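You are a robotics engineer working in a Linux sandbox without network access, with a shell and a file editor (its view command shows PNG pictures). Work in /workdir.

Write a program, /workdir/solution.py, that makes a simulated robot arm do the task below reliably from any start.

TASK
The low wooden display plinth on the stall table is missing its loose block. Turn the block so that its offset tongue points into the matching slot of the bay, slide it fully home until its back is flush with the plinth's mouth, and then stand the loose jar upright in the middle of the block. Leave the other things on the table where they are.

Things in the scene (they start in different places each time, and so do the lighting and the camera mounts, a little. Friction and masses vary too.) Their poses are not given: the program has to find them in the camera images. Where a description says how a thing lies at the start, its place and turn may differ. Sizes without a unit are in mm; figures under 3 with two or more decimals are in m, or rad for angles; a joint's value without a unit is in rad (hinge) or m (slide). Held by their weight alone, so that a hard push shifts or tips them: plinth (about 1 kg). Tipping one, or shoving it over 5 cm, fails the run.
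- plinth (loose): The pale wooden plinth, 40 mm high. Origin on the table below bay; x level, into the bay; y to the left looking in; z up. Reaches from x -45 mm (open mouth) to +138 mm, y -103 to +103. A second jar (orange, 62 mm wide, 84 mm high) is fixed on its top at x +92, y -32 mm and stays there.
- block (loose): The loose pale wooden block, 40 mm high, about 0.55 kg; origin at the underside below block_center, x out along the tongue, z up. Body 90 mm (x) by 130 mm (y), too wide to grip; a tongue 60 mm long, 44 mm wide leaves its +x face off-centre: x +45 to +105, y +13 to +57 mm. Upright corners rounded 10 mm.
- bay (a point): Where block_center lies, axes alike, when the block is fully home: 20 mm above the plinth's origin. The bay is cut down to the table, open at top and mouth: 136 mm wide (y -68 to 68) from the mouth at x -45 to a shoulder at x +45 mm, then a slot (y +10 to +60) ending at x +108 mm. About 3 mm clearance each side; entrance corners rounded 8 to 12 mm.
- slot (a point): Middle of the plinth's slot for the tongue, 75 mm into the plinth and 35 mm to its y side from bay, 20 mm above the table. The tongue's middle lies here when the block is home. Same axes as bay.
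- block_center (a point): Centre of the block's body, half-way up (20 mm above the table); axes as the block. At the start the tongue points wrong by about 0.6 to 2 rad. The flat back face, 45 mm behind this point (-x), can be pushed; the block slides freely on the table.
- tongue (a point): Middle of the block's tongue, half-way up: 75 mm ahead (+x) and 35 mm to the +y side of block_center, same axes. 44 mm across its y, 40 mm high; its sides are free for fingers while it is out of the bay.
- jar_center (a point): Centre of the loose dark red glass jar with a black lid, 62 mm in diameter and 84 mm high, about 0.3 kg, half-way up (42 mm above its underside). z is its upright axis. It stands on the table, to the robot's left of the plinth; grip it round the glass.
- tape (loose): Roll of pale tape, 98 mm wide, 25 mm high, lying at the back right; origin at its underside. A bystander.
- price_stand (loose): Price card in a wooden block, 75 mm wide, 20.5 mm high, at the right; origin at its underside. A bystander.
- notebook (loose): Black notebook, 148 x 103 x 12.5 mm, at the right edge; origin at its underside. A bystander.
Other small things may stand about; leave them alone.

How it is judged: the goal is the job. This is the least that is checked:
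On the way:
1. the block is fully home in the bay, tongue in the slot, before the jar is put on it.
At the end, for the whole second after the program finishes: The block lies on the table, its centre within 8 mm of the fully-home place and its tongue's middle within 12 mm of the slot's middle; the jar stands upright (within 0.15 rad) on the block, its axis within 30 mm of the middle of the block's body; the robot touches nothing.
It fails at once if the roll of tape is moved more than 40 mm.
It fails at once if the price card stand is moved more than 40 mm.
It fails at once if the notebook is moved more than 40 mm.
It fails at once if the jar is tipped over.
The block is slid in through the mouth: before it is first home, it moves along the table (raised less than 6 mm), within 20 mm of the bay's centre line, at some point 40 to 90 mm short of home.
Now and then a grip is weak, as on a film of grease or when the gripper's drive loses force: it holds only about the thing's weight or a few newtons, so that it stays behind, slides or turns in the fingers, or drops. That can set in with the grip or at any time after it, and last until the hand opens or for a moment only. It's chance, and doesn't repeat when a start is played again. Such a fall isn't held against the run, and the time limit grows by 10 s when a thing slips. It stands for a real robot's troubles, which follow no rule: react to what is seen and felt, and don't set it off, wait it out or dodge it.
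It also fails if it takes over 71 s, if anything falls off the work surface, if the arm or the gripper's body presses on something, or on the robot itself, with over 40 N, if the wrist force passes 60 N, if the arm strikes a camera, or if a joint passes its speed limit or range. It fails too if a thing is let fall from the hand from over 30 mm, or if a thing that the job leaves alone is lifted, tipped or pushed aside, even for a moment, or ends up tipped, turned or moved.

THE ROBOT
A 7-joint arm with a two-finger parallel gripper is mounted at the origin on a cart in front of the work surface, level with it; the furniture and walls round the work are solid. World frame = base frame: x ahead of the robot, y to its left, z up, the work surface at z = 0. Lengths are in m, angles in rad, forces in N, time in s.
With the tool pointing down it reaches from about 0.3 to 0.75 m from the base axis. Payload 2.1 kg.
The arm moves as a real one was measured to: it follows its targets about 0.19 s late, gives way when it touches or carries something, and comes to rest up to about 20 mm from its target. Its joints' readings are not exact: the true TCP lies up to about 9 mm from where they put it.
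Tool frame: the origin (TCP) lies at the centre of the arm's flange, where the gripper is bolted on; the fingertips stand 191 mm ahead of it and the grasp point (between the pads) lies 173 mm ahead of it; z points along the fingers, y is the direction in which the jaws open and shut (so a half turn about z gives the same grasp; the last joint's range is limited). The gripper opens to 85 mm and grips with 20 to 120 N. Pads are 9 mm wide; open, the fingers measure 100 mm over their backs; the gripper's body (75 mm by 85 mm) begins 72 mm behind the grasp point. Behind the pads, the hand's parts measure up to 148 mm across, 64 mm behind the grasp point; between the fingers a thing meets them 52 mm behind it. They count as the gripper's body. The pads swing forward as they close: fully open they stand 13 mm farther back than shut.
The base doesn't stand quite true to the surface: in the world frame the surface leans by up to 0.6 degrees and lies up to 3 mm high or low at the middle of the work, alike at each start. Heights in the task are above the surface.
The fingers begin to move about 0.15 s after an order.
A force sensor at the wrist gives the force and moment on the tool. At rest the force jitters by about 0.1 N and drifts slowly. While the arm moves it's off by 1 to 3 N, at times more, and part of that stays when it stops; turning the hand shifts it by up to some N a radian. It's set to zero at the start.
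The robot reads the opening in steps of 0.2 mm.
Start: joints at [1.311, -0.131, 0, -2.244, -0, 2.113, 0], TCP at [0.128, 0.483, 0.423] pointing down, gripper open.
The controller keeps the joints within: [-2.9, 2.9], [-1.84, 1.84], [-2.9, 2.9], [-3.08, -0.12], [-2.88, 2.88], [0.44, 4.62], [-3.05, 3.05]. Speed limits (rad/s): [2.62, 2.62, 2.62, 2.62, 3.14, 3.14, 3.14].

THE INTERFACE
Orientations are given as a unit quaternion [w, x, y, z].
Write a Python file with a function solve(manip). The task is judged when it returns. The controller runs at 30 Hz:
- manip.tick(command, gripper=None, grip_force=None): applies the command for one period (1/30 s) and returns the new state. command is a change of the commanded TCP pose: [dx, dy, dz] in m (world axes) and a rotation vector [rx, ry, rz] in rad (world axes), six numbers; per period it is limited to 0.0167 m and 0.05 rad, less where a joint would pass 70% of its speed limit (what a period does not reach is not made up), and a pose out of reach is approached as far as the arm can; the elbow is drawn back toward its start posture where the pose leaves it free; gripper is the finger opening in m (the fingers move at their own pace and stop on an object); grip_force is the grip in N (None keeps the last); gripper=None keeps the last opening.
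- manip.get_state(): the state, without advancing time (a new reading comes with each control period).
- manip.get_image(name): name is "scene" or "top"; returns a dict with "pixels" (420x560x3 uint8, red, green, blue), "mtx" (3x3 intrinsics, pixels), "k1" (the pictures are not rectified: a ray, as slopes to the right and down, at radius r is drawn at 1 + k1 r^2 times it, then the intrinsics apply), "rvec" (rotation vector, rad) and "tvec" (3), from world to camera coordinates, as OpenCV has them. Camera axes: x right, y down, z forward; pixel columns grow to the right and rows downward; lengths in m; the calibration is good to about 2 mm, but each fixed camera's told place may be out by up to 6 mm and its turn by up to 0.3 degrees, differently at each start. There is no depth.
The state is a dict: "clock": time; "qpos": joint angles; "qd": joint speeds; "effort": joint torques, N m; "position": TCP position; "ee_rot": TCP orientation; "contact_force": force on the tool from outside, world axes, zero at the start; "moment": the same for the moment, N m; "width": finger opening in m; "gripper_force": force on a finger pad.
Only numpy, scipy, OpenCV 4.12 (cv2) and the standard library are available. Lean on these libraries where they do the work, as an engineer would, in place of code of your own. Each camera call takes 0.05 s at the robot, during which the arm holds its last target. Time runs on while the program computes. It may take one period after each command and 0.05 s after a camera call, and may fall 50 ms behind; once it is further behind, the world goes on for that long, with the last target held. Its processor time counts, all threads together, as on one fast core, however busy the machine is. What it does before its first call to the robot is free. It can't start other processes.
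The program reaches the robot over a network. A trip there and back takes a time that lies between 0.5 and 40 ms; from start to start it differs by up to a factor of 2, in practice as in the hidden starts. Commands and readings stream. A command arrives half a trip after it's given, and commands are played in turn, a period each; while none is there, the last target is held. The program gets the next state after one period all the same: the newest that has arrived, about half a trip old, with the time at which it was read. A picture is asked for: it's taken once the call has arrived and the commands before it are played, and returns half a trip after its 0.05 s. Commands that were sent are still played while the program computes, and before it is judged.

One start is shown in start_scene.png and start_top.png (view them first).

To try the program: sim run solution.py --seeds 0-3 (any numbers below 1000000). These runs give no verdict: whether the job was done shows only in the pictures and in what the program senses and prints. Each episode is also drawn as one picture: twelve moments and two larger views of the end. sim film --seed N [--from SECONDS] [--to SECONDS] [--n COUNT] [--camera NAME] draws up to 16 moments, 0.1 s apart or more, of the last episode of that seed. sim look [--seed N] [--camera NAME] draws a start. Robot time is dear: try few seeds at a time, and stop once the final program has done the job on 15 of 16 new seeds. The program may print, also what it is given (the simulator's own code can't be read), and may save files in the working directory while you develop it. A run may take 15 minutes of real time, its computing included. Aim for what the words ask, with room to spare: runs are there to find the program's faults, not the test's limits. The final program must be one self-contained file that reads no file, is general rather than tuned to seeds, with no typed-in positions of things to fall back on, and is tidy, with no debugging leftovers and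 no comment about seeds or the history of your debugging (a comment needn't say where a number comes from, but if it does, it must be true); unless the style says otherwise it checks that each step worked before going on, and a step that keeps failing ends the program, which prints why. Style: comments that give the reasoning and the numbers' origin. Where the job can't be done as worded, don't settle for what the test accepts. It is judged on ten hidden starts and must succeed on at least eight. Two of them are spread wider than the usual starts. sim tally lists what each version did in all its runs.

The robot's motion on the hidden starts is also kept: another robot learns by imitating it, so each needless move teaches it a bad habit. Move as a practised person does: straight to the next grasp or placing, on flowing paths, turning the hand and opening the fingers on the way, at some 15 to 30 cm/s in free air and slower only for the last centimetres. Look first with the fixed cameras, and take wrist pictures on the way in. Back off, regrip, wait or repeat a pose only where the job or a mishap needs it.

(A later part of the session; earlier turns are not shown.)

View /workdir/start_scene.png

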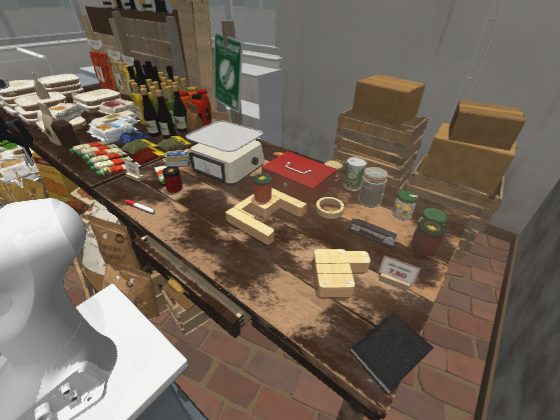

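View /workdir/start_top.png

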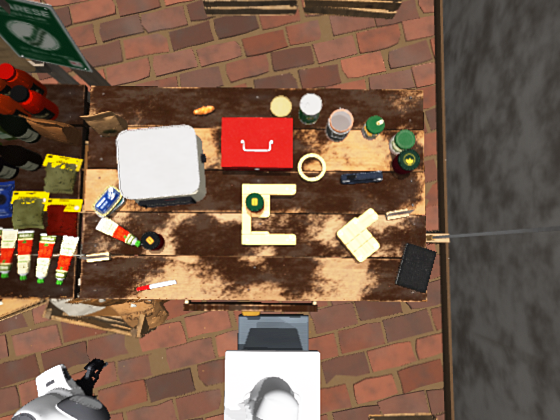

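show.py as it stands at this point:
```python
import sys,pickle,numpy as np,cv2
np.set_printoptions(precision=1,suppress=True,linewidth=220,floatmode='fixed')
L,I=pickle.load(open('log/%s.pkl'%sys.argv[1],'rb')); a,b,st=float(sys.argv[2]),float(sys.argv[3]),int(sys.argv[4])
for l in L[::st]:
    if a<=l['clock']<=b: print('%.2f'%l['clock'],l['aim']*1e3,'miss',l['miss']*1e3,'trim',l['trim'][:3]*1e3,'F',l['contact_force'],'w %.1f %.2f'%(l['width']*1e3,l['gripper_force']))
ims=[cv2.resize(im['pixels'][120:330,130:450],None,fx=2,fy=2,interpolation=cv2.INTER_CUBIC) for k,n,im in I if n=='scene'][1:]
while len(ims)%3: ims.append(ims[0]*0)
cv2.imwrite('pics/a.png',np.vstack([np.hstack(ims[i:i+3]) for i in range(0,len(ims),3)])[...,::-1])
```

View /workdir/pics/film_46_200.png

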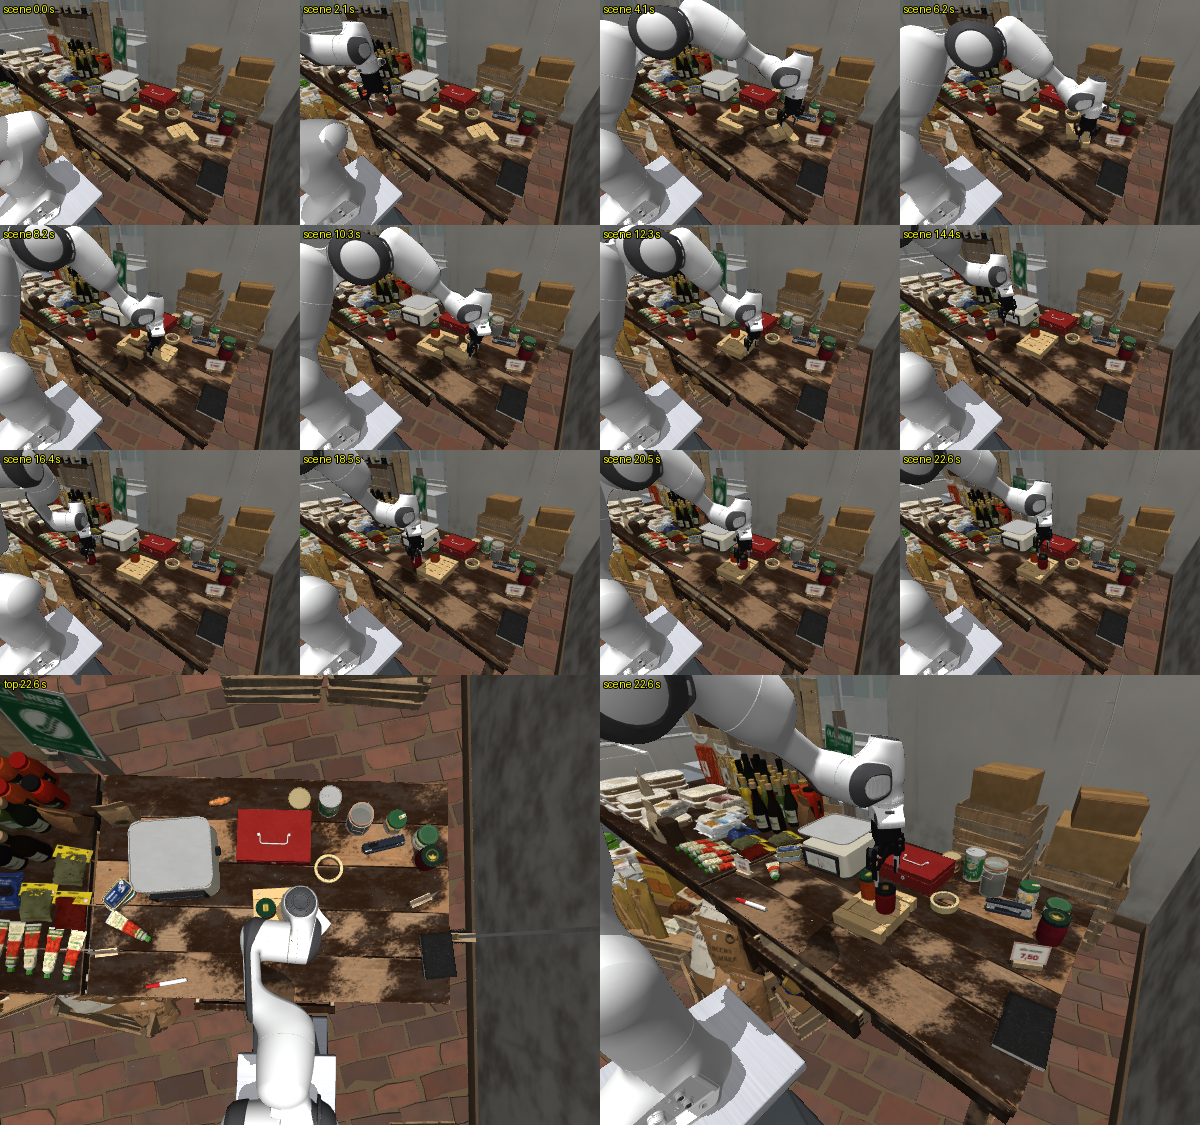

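```bash
cd /workdir && sim run solution.py --seeds 204-209 | grep -v drawn
```

```text
seed 204: ran (20.42 s, 0.2 s of it while the program computed)
  peaks (forces smoothed over 0.04 s; joint_speed as a share of its limit): {'wrist_N': 9.92, 'joint_speed': 0.35}
  printed:
    Done: the block is home and the jar stands on it.
seed 205: ran (23.34 s, 0.25 s of it while the program computed)
  peaks (forces smoothed over 0.04 s; joint_speed as a share of its limit): {'wrist_N': 9.11, 'joint_speed': 0.45}
  printed:
    Done: the block is home and the jar stands on it.
seed 206: ran (21.4 s, 0.22 s of it while the program computed)
  peaks (forces smoothed over 0.04 s; joint_speed as a share of its limit): {'wrist_N': 9.7, 'joint_speed': 0.46}
  printed:
    Done: the block is home and the jar stands on it.
seed 207: ran (21.1 s, 0.25 s of it while the program computed)
  peaks (forces smoothed over 0.04 s; joint_speed as a share of its limit): {'wrist_N': 10.91, 'joint_speed': 0.42}
  printed:
    Done: the block is home and the jar stands on it.
seed 208: ran (19.69 s, 0.24 s of it while the program computed)
  peaks (forces smoothed over 0.04 s; joint_speed as a share of its limit): {'wrist_N': 9.16, 'joint_speed': 0.4}
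  printed:
    Done: the block is home and the jar stands on it.
seed 209: ran (20.03 s, 0.23 s of it while the program computed)
  peaks (forces smoothed over 0.04 s; joint_speed as a share of its limit): {'wrist_N': 9.69, 'joint_speed': 0.41}
  printed:
    Done: the block is home and the jar stands on it.
6 run
```

```bash
cd /workdir && sim run solution.py --seeds 210-215 | grep -v drawn; sim tally | tail -2
python3 - <<'E'
import cv2,glob,numpy as np
T=[]
for s in range(200,216):
    im=cv2.imread(sorted(glob.glob(f'pics/film_*_{s}.png'))[-1])[830:1000,780:980]
    im=cv2.resize(im,None,fx=2,fy=2,interpolation=cv2.INTER_CUBIC);cv2.putText(im,str(s),(5,22),0,.8,(0,255,255),2);T.append(im)
cv2.imwrite('pics/a.png',np.vstack([np.hstack(T[i:i+4]) for i in range(0,16,4)]))
E
```

View /workdir/pics/a.png

```text
seed 210: ran (22.12 s, 0.26 s of it while the program computed)
  peaks (forces smoothed over 0.04 s; joint_speed as a share of its limit): {'wrist_N': 9.22, 'joint_speed': 0.47}
  printed:
    Done: the block is home and the jar stands on it.
seed 211: ran (23.02 s, 0.24 s of it while the program computed)
  peaks (forces smoothed over 0.04 s; joint_speed as a share of its limit): {'wrist_N': 10.36, 'joint_speed': 0.4}
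  printed:
    4.8 s: the tongue slipped in the fingers
    Done: the block is home and the jar stands on it.
seed 212: ran (22.12 s, 0.3 s of it while the program computed)
  peaks (forces smoothed over 0.04 s; joint_speed as a share of its limit): {'wrist_N': 9.82, 'joint_speed': 0.67}
  printed:
    Warning: something lies so near the bay's mouth that the block may brush it.
    19.6 s: the jar could not be carried on, and was set down
    Done: the block is home and the jar stands on it.
seed 213: ran (22.56 s, 0.26 s of it while the program computed)
  peaks (forces smoothed over 0.04 s; joint_speed as a share of its limit): {'wrist_N': 9.31, 'joint_speed': 0.4}
  printed:
    Done: the block is home and the jar stands on it.
seed 214: ran (20.68 s, 0.23 s of it while the program computed)
  peaks (forces smoothed over 0.04 s; joint_speed as a share of its limit): {'wrist_N': 10.22, 'joint_speed': 0.3}
  printed:
    Done: the block is home and the jar stands on it.
seed 215: ran (21.05 s, 0.25 s of it while the program computed)
  peaks (forces smoothed over 0.04 s; joint_speed as a share of its limit): {'wrist_N': 10.71, 'joint_speed': 0.34}
  printed:
    Done: the block is home and the jar stands on it.
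6 run
version 12, dev.py: 8 runs, on seeds 106,114,128,139,142,148,150,155; peak wrist force 12 N, highest fall 24 mm, largest shift of a thing to be left alone 17 mm
version 13, solution.py as it stands: 16 runs, on seeds 200-215; peak wrist force 11 N, highest fall 0 mm, largest shift of a thing to be left alone 33 mm
```

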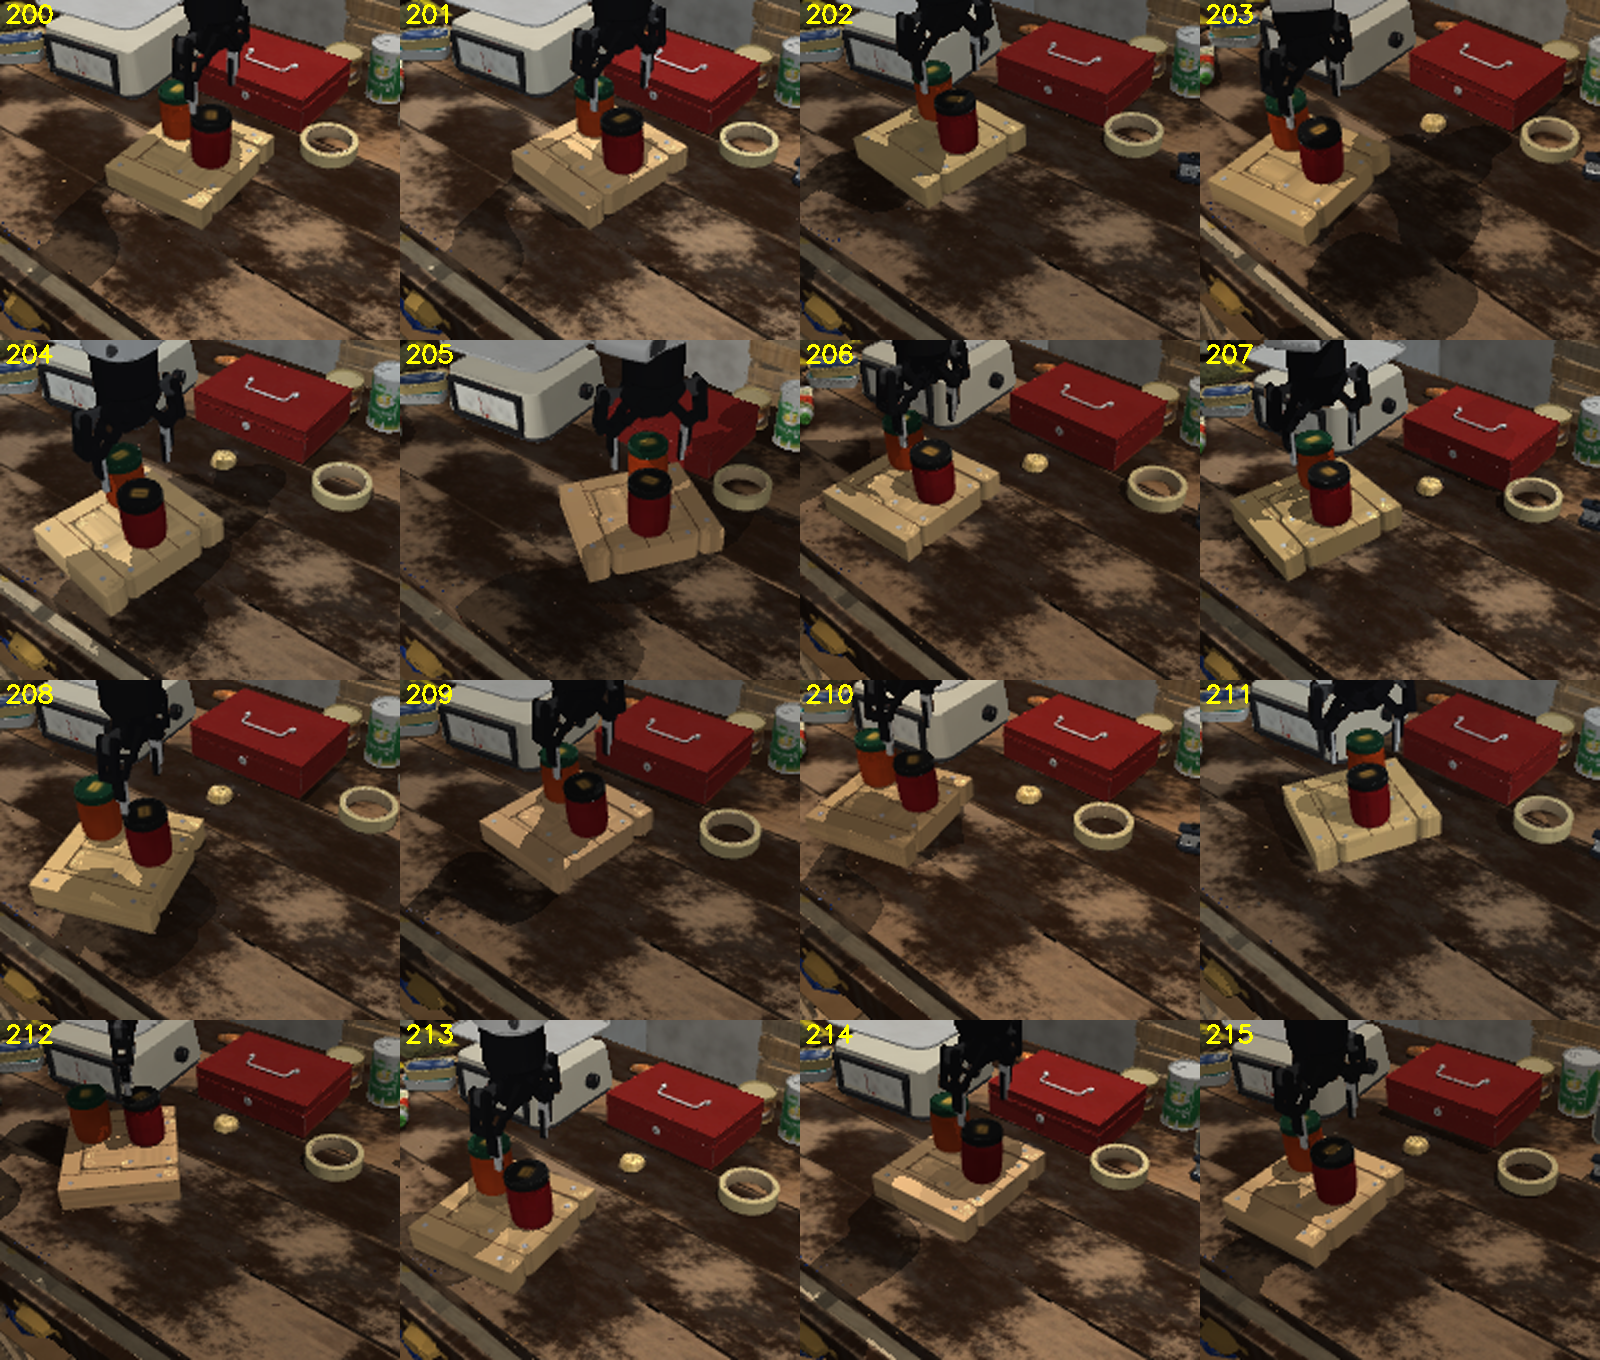

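```bash
cd /workdir && sim film --seed 212 --from 0 --to 13 --n 12 --camera scene; sim look --seed 212 --camera top; sim film --seed 212 --from 16 --to 22 --n 12 --camera scene
```

```text
picture: /workdir/pics/part_1_212.png
picture: /workdir/pics/look_63.png
picture: /workdir/pics/part_2_212.png
```

View /workdir/pics/part_1_212.png

View /workdir/pics/look_63.png

View /workdir/pics/part_2_212.png

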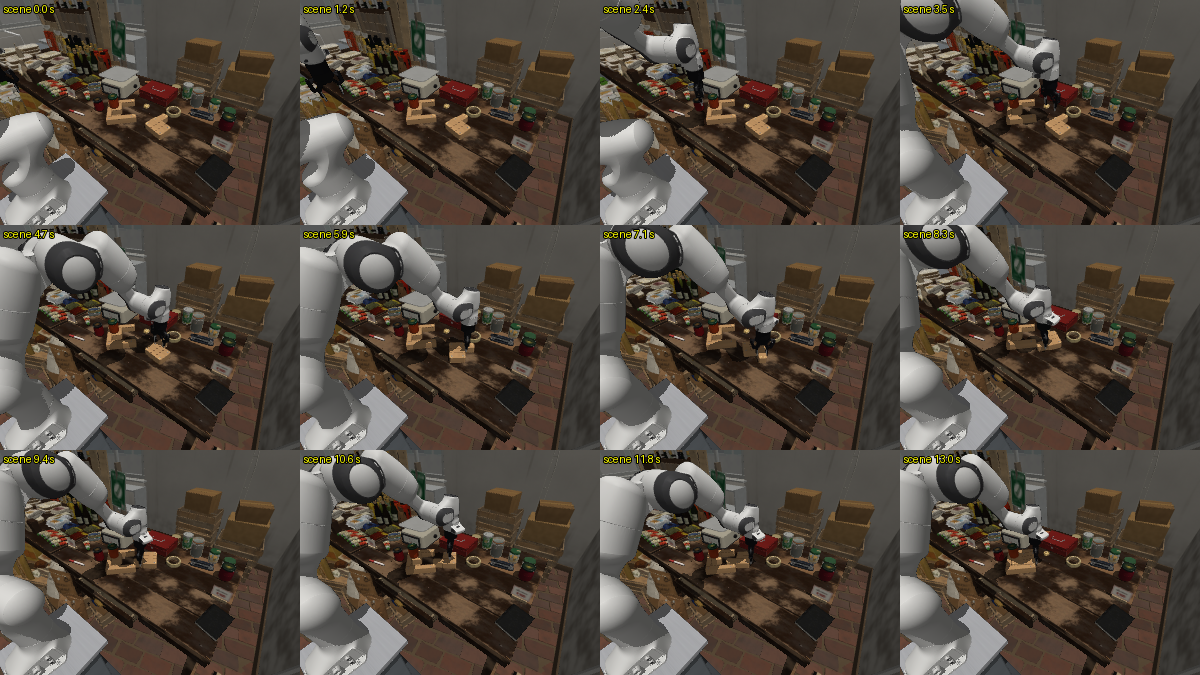

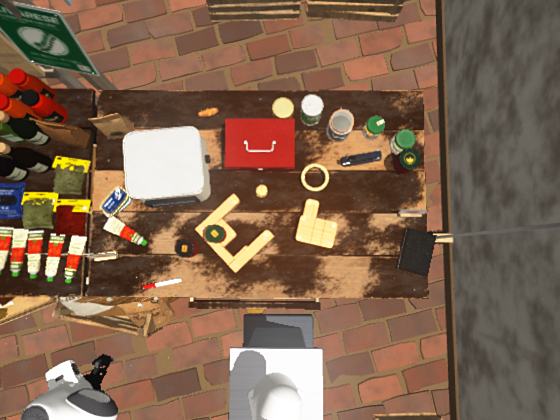

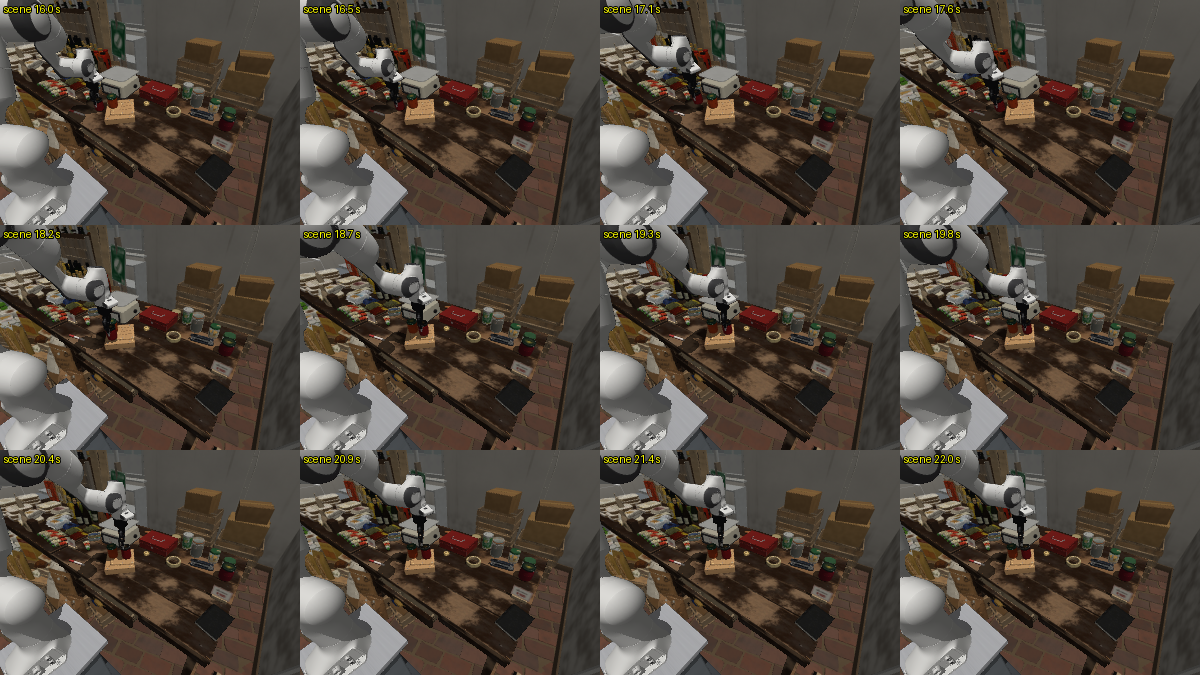

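```bash
cd /workdir && ls; ls looks | head -3; ls looks | wc -l; grep -l looks *.py | while read f; do echo "== $f"; cat $f; done | head -80
```

```text
an.py
cmp.py
data
dev.py
ed.py
fA.py
fB.py
fa_tail
he.py
ident.py
ident2.py
log
looks
part_rest.py
part_vision.py
pics
probe.py
probe2.py
show.py
solution.py
start_scene.png
start_top.png
t2.py
tc.py
te.py
tj.py
tl.py
tl2.py
tp.py
tr.py
tune.py
tv.py
util.py
wrap.py
100.png
101.png
102.png
60
== dev.py
"""Slide the loose block into the plinth's bay and stand the loose jar on it.

The block is too wide to grip, and fingers on its tongue do not fit into the slot.  So it is
drawn by the tongue to a place squarely before the mouth, then pushed home on its back with two
spread fingers (two points of contact keep it from turning).  It never leaves the table.

The cameras' places and the arm's readings are each several mm out, against 3 mm of clearance.
Hence block and plinth are always compared within one picture, where the camera's error cancels,
and the arm is steered by the difference.

Units are m, rad, N and s.  A "pose" is (x, y, yaw) on the table.
"""
from collections import deque

import cv2
import numpy as np
from scipy.interpolate import BSpline
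from scipy.ndimage import gaussian_filter1d, map_coordinates
from scipy.optimize import least_squares
from scipy.spatial.transform import Rotation

cv2.setNumThreads(1)  # all threads' time is charged, so more of them gain nothing

# ---- Sizes from the task's description -------------------------------------------------------
WOOD_HEIGHT = 0.040
BLOCK_CORNERS = 1e-3 * np.array([(-45, -65), (45, -65), (45, 13), (105, 13), (105, 57),
                                 (45, 57), (45, 65), (-45, 65)])
PLINTH_CORNERS = 1e-3 * np.array([(-45, -103), (138, -103), (138, 103), (-45, 103), (-45, 68),
                                  (45, 68), (45, 60), (108, 60), (108, 10), (45, 10), (45, -68),
                                  (-45, -68)])
BACK_X = -0.045  # the block's back, and likewise the plinth's mouth
TONGUE_Y, TONGUE_WIDTH = 0.035, 0.044
FIXED_JAR = np.array([0.092, -0.032])
JAR_RADIUS, JAR_HEIGHT, JAR_WEIGHT = 0.031, 0.084, 3.0
GRASP_DEPTH = 0.173  # from the flange to the grasp point
FULL_OPENING = 0.085
FINGER_THICKNESS = 0.0075  # (100 mm over the backs - 85 mm opening) / 2
PERIOD = 1 / 30


class Mishap(Exception):
    """A step went wrong; a fresh look and another try may put it right."""


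class Slip(Mishap):
    """A thing got away from the fingers, and will be found near the hand."""


class Failure(Exception):
    """The job cannot go on."""


# ---- Plane geometry --------------------------------------------------------------------------
def wrap(angle, period=2 * np.pi):
    return (angle + period / 2) % period - period / 2


def turn(vectors, angle):
    x, y = np.moveaxis(np.asarray(vectors, float), -1, 0)
    cos, sin = np.cos(angle), np.sin(angle)
    return np.stack([cos * x - sin * y, sin * x + cos * y], -1)


def bearing(points):
    return np.arctan2(points[..., 1], points[..., 0])


def place(pose, points):
    """World positions of points given in the frame of a pose (both broadcast)."""
    return pose[..., :2] + turn(points, pose[..., 2])


def compose(pose, local):
    return np.r_[place(pose, local[:2]), pose[2] + local[2]]


def relative(frame, pose):
    return np.r_[turn(pose[:2] - frame[:2], -frame[2]), wrap(pose[2] - frame[2])]
```

```bash
cd /workdir && cat tl2.py; echo ======; cat te.py | head -40; for s in $(seq 200 215); do p=$(sim look --seed $s --camera top | sed 's/picture: //'); cp $p looks/$s.png; done; ls looks | wc -l
```

```text
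import pickle,glob
exec(open('dev.py').read())
d=pickle.load(open('data/p000.pkl','rb'))['top'];ims=[]
for f in sorted(glob.glob('looks/*.png')):
    top=View({**d,'pixels':cv2.imread(f)[...,::-1]})
    p=search_table(top,PLINTH); b=search_table(top,BLOCK,COARSE.mask(place(p,PLINTH.corners),0.003))
    (p,s1),(b,s2)=[fit_part(top,o,search_near(top,o,q,.012,.08)) for o,q in((PLINTH,p),(BLOCK,b))]
    red, green, blue = shades = top.colours(FINE.xy, JAR_HEIGHT)
    label = ramp(np.minimum(red, 1.4 * green) - blue, 25, 90)
    black = ramp(shades.max(0), 160, 110) * ramp(np.ptp(shades, axis=0), 34, 16)
    radius = FINE.step * np.hypot(*np.mgrid[-9:10, -9:10])
    middle, ring = radius < 0.008, (radius > 0.018) & (radius < 0.026)
    sc = (cv2.filter2D(label, -1, middle / middle.sum())* cv2.filter2D(black, -1, ring / ring.sum()) * (FINE.xy[...,1]>p[1]-.2))
    o=[]
    for i in range(2):
        _,s,_,(c,r)=cv2.minMaxLoc(sc);o.append((round(s,2),FINE.xy[r,c].round(2)));sc[np.linalg.norm(FINE.xy-FINE.xy[r,c],axis=-1)<.031]=0
        if i==0:j=FINE.xy[r,c]
    c=find_clutter(top,p,b,j);cd=FINE.distance_field(c);e=choose_entry(p,cd)
    class Jb: plinth=p;jar=j;clutter_distance=staticmethod(cd);plinth_distance=staticmethod(FINE.distance_field(FINE.mask(place(p,PLINTH_CORNERS))))
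    class A: aim=np.r_[0,0,0,p[2]]
    Jb.arm=A;g=Job.jar_grasp(Jb)
    P=plan_slide(b,compose(p,e[0]),cd,Jb.plinth_distance)
    print(f[6:9],o,'fixed d %.3f'%np.linalg.norm(j-place(p,FIXED_JAR)),'slant %.1f'%(e[0,1]/.04),'turn %.2f'%(g[2]-p[2]))
    a=np.moveaxis(top.colours(FINE.xy,.02),0,-1).copy(); a[c]=a[c]*.5+(0,0,128); a=a.clip(0,255).astype(np.uint8)
    fj=place(p,FIXED_JAR);Q,_=plan_path(g,p,lambda q:shortfall(np.linalg.norm(q[:,:2]-fj,axis=1),.097),turn([0,.1],p[2]))
    ln=lambda x,cl,col:cv2.polylines(a,[FINE.index(x)[:,::-1].astype(np.int32)],cl,col)
    for q in P[::8]: ln(place(q,BLOCK_CORNERS),True,(0,255,0))
    ln(Q[:,:2],False,(255,0,0));ln(across_jaws(g,.074),False,(0,255,255))
    ims.append(a[30:210,50:410][::-1,::-1])
cv2.imwrite('pics/a.png',np.vstack([np.hstack(ims[i:i+5]) for i in range(0,60,5)])[...,::-1])
======
import pickle,glob
exec(open('dev.py').read())
def rounded(C,rad):
    out=[]
    for a,b,c,r in zip(np.roll(C,1,0),C,np.roll(C,-1,0),rad):
        u=(a-b)/np.linalg.norm(a-b);v=(c-b)/np.linalg.norm(c-b)
        o=b+r*(u+v);out+=[o-r*(v*np.cos(t)+u*np.sin(t)) for t in np.linspace(0,np.pi/2,7)]
    return np.array(out)
B=rounded(BLOCK_CORNERS*1e3,[10,10,0,10,10,0,8,10]);P=rounded(PLINTH_CORNERS*1e3,[0,0,0,0,8,0,8,0,0,8,0,8])
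Bd=np.vstack([np.linspace(a,b,int(np.linalg.norm(a-b)/2)+1) for a,b in zip(B,np.roll(B,-1,0))])
def clr(p): return -max(cv2.pointPolygonTest(P.astype(np.float32),tuple(map(float,q)),True) for q in place(np.array(p,float),Bd))
if 1:
  for x in (-160,-145,-130,-115,-100,-90,-80,-70,-60,-50,-40):
    r=[]
    for th in (0,-.05,-.1,-.15,-.2,-.3):
        ys=np.arange(-4,40,1.);c=np.array([clr((x,y,th)) for y in ys]);ok=ys[c>1]
        r.append('%.2f:[%s]'%(th,'%d %d'%(ok[0],ok[-1]) if len(ok) else ''))
    print(x,*r)
d=pickle.load(open('data/p000.pkl','rb'))['top'];ims=[]
for f in (112,145,155,156,159,157,138,151):
    top=View({**d,'pixels':cv2.imread(f'looks/{f}.png')[...,::-1]})
    p=search_table(top,PLINTH);p,_=fit_part(top,PLINTH,search_near(top,PLINTH,p,.012,.08))
    g=np.stack(np.meshgrid(np.arange(-.28,.02,.0007),np.arange(-.2,.12,.0007)),-1)
    a=np.moveaxis(top.colours(place(p,g),.03),0,-1).clip(0,255).astype(np.uint8).copy()
    for q in ((-135,0,0),(-90,0,0)): cv2.polylines(a,[((place(np.array(q,float),B)+[280,200])/.7).astype(np.int32)],True,(0,255,0))
    ims.append(a)
    if f==151:
        r,g_,b=top.colours(FINE.xy,.02);print(np.stack([r,g_,b],-1)[185:200,170:200:3].round()[::3])
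cv2.imwrite('pics/a.png',np.vstack([np.hstack(ims[:4]),np.hstack(ims[4:])])[...,::-1])
76
```

```bash
cd /workdir && cat > room.py <<'E'
import pickle,glob
exec(open('solution.py').read())
d=pickle.load(open('data/p000.pkl','rb'))['top']
for f in sorted(glob.glob('looks/*.png')):
    top=View({**d,'pixels':cv2.imread(f)[...,::-1]})
    p=search_table(top,PLINTH); b=search_table(top,BLOCK,COARSE.mask(place(p,PLINTH.corners),0.003))
    (p,s1),(b,s2)=[fit_part(top,o,search_near(top,o,q,.012,.08)) for o,q in((PLINTH,p),(BLOCK,b))]
    red, green, blue = shades = top.colours(FINE.xy, JAR_HEIGHT)
    label = ramp(np.minimum(red, 1.4 * green) - blue, 25, 90)
    black = ramp(shades.max(0), 160, 110) * ramp(np.ptp(shades, axis=0), 34, 16)
    radius = FINE.step * np.hypot(*np.mgrid[-9:10, -9:10])
    middle, ring = radius < 0.008, (radius > 0.018) & (radius < 0.026)
    sc = (cv2.filter2D(label, -1, middle / middle.sum())* cv2.filter2D(black, -1, ring / ring.sum()) * (FINE.xy[...,1]>p[1]-.2))
    _,s,_,(c,r)=cv2.minMaxLoc(sc);j=FINE.xy[r,c]
    cd=FINE.distance_field(find_clutter(top,p,b,j));e=choose_entry(p,cd)
    g=cd(place(p,place(e[:,None],BLOCK_HULL))).min(1)
    P=plan_slide(b,compose(p,e[0]),cd,FINE.distance_field(FINE.mask(place(p,PLINTH_CORNERS))))
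    gs=cd(place(P[:,None],BLOCK_HULL)).min(1)
    if g.min()<.02 or gs.min()<.015: print(f,'slant %.1f'%(e[0,1]/.04),(g*1e3).round(),'slide',(gs.min()*1e3).round(),gs.argmin())
E
python3 room.py
python3 - <<'E'
import cv2,glob,numpy as np
T=[]
for s in range(200,216):
    e=cv2.imread(sorted(glob.glob(f'pics/film_*_{s}.png'))[-1])[675:1125,:600]
    a=cv2.resize(cv2.imread(f'looks/{s}.png'),(600,450),interpolation=cv2.INTER_CUBIC)
    d=(cv2.absdiff(cv2.GaussianBlur(a,(0,0),.7),cv2.GaussianBlur(e,(0,0),.7)).astype(int)*3).clip(0,255).astype(np.uint8)[110:320,110:490].copy()
    cv2.putText(d,str(s),(5,22),0,.8,(0,255,255),2);T.append(d)
cv2.imwrite('pics/a.png',np.vstack([np.hstack(T[i:i+4]) for i in range(0,16,4)]))
E
```

View /workdir/pics/a.png

```text
looks/112.png slant 1.0 [28. 20. 17. 15. 14. 18. 24. 34. 46.] slide 28.0 32
Warning: something lies so near the bay's mouth that the block may brush it.
looks/141.png slant 0.0 [ 9. 24. 46. 61. 70. 73. 75. 78. 83.] slide 9.0 32
looks/145.png slant 1.0 [32. 23. 21. 18. 15. 15. 18. 24. 33.] slide 27.0 0
Warning: something lies so near the bay's mouth that the block may brush it.
looks/155.png slant 1.0 [-17. -22. -20. -14.  -7.   5.  17.  29.  41.] slide -17.0 32
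Warning: something lies so near the bay's mouth that the block may brush it.
looks/156.png slant 1.0 [20. 10.  7.  4.  1. -0.  5. 13. 23.] slide 20.0 32
looks/157.png slant 0.6 [30. 24. 22. 21. 19. 19. 19. 21. 23.] slide 30.0 32
Warning: something lies so near the bay's mouth that the block may brush it.
looks/205.png slant 0.2 [-23. -18.  -9. -10.  -8.  -8.  -4.   5.  14.] slide -23.0 32
Warning: something lies so near the bay's mouth that the block may brush it.
looks/212.png slant 0.8 [ -1. -16. -14. -12. -11. -11. -17.  -7.   3.] slide -1.0 32
```

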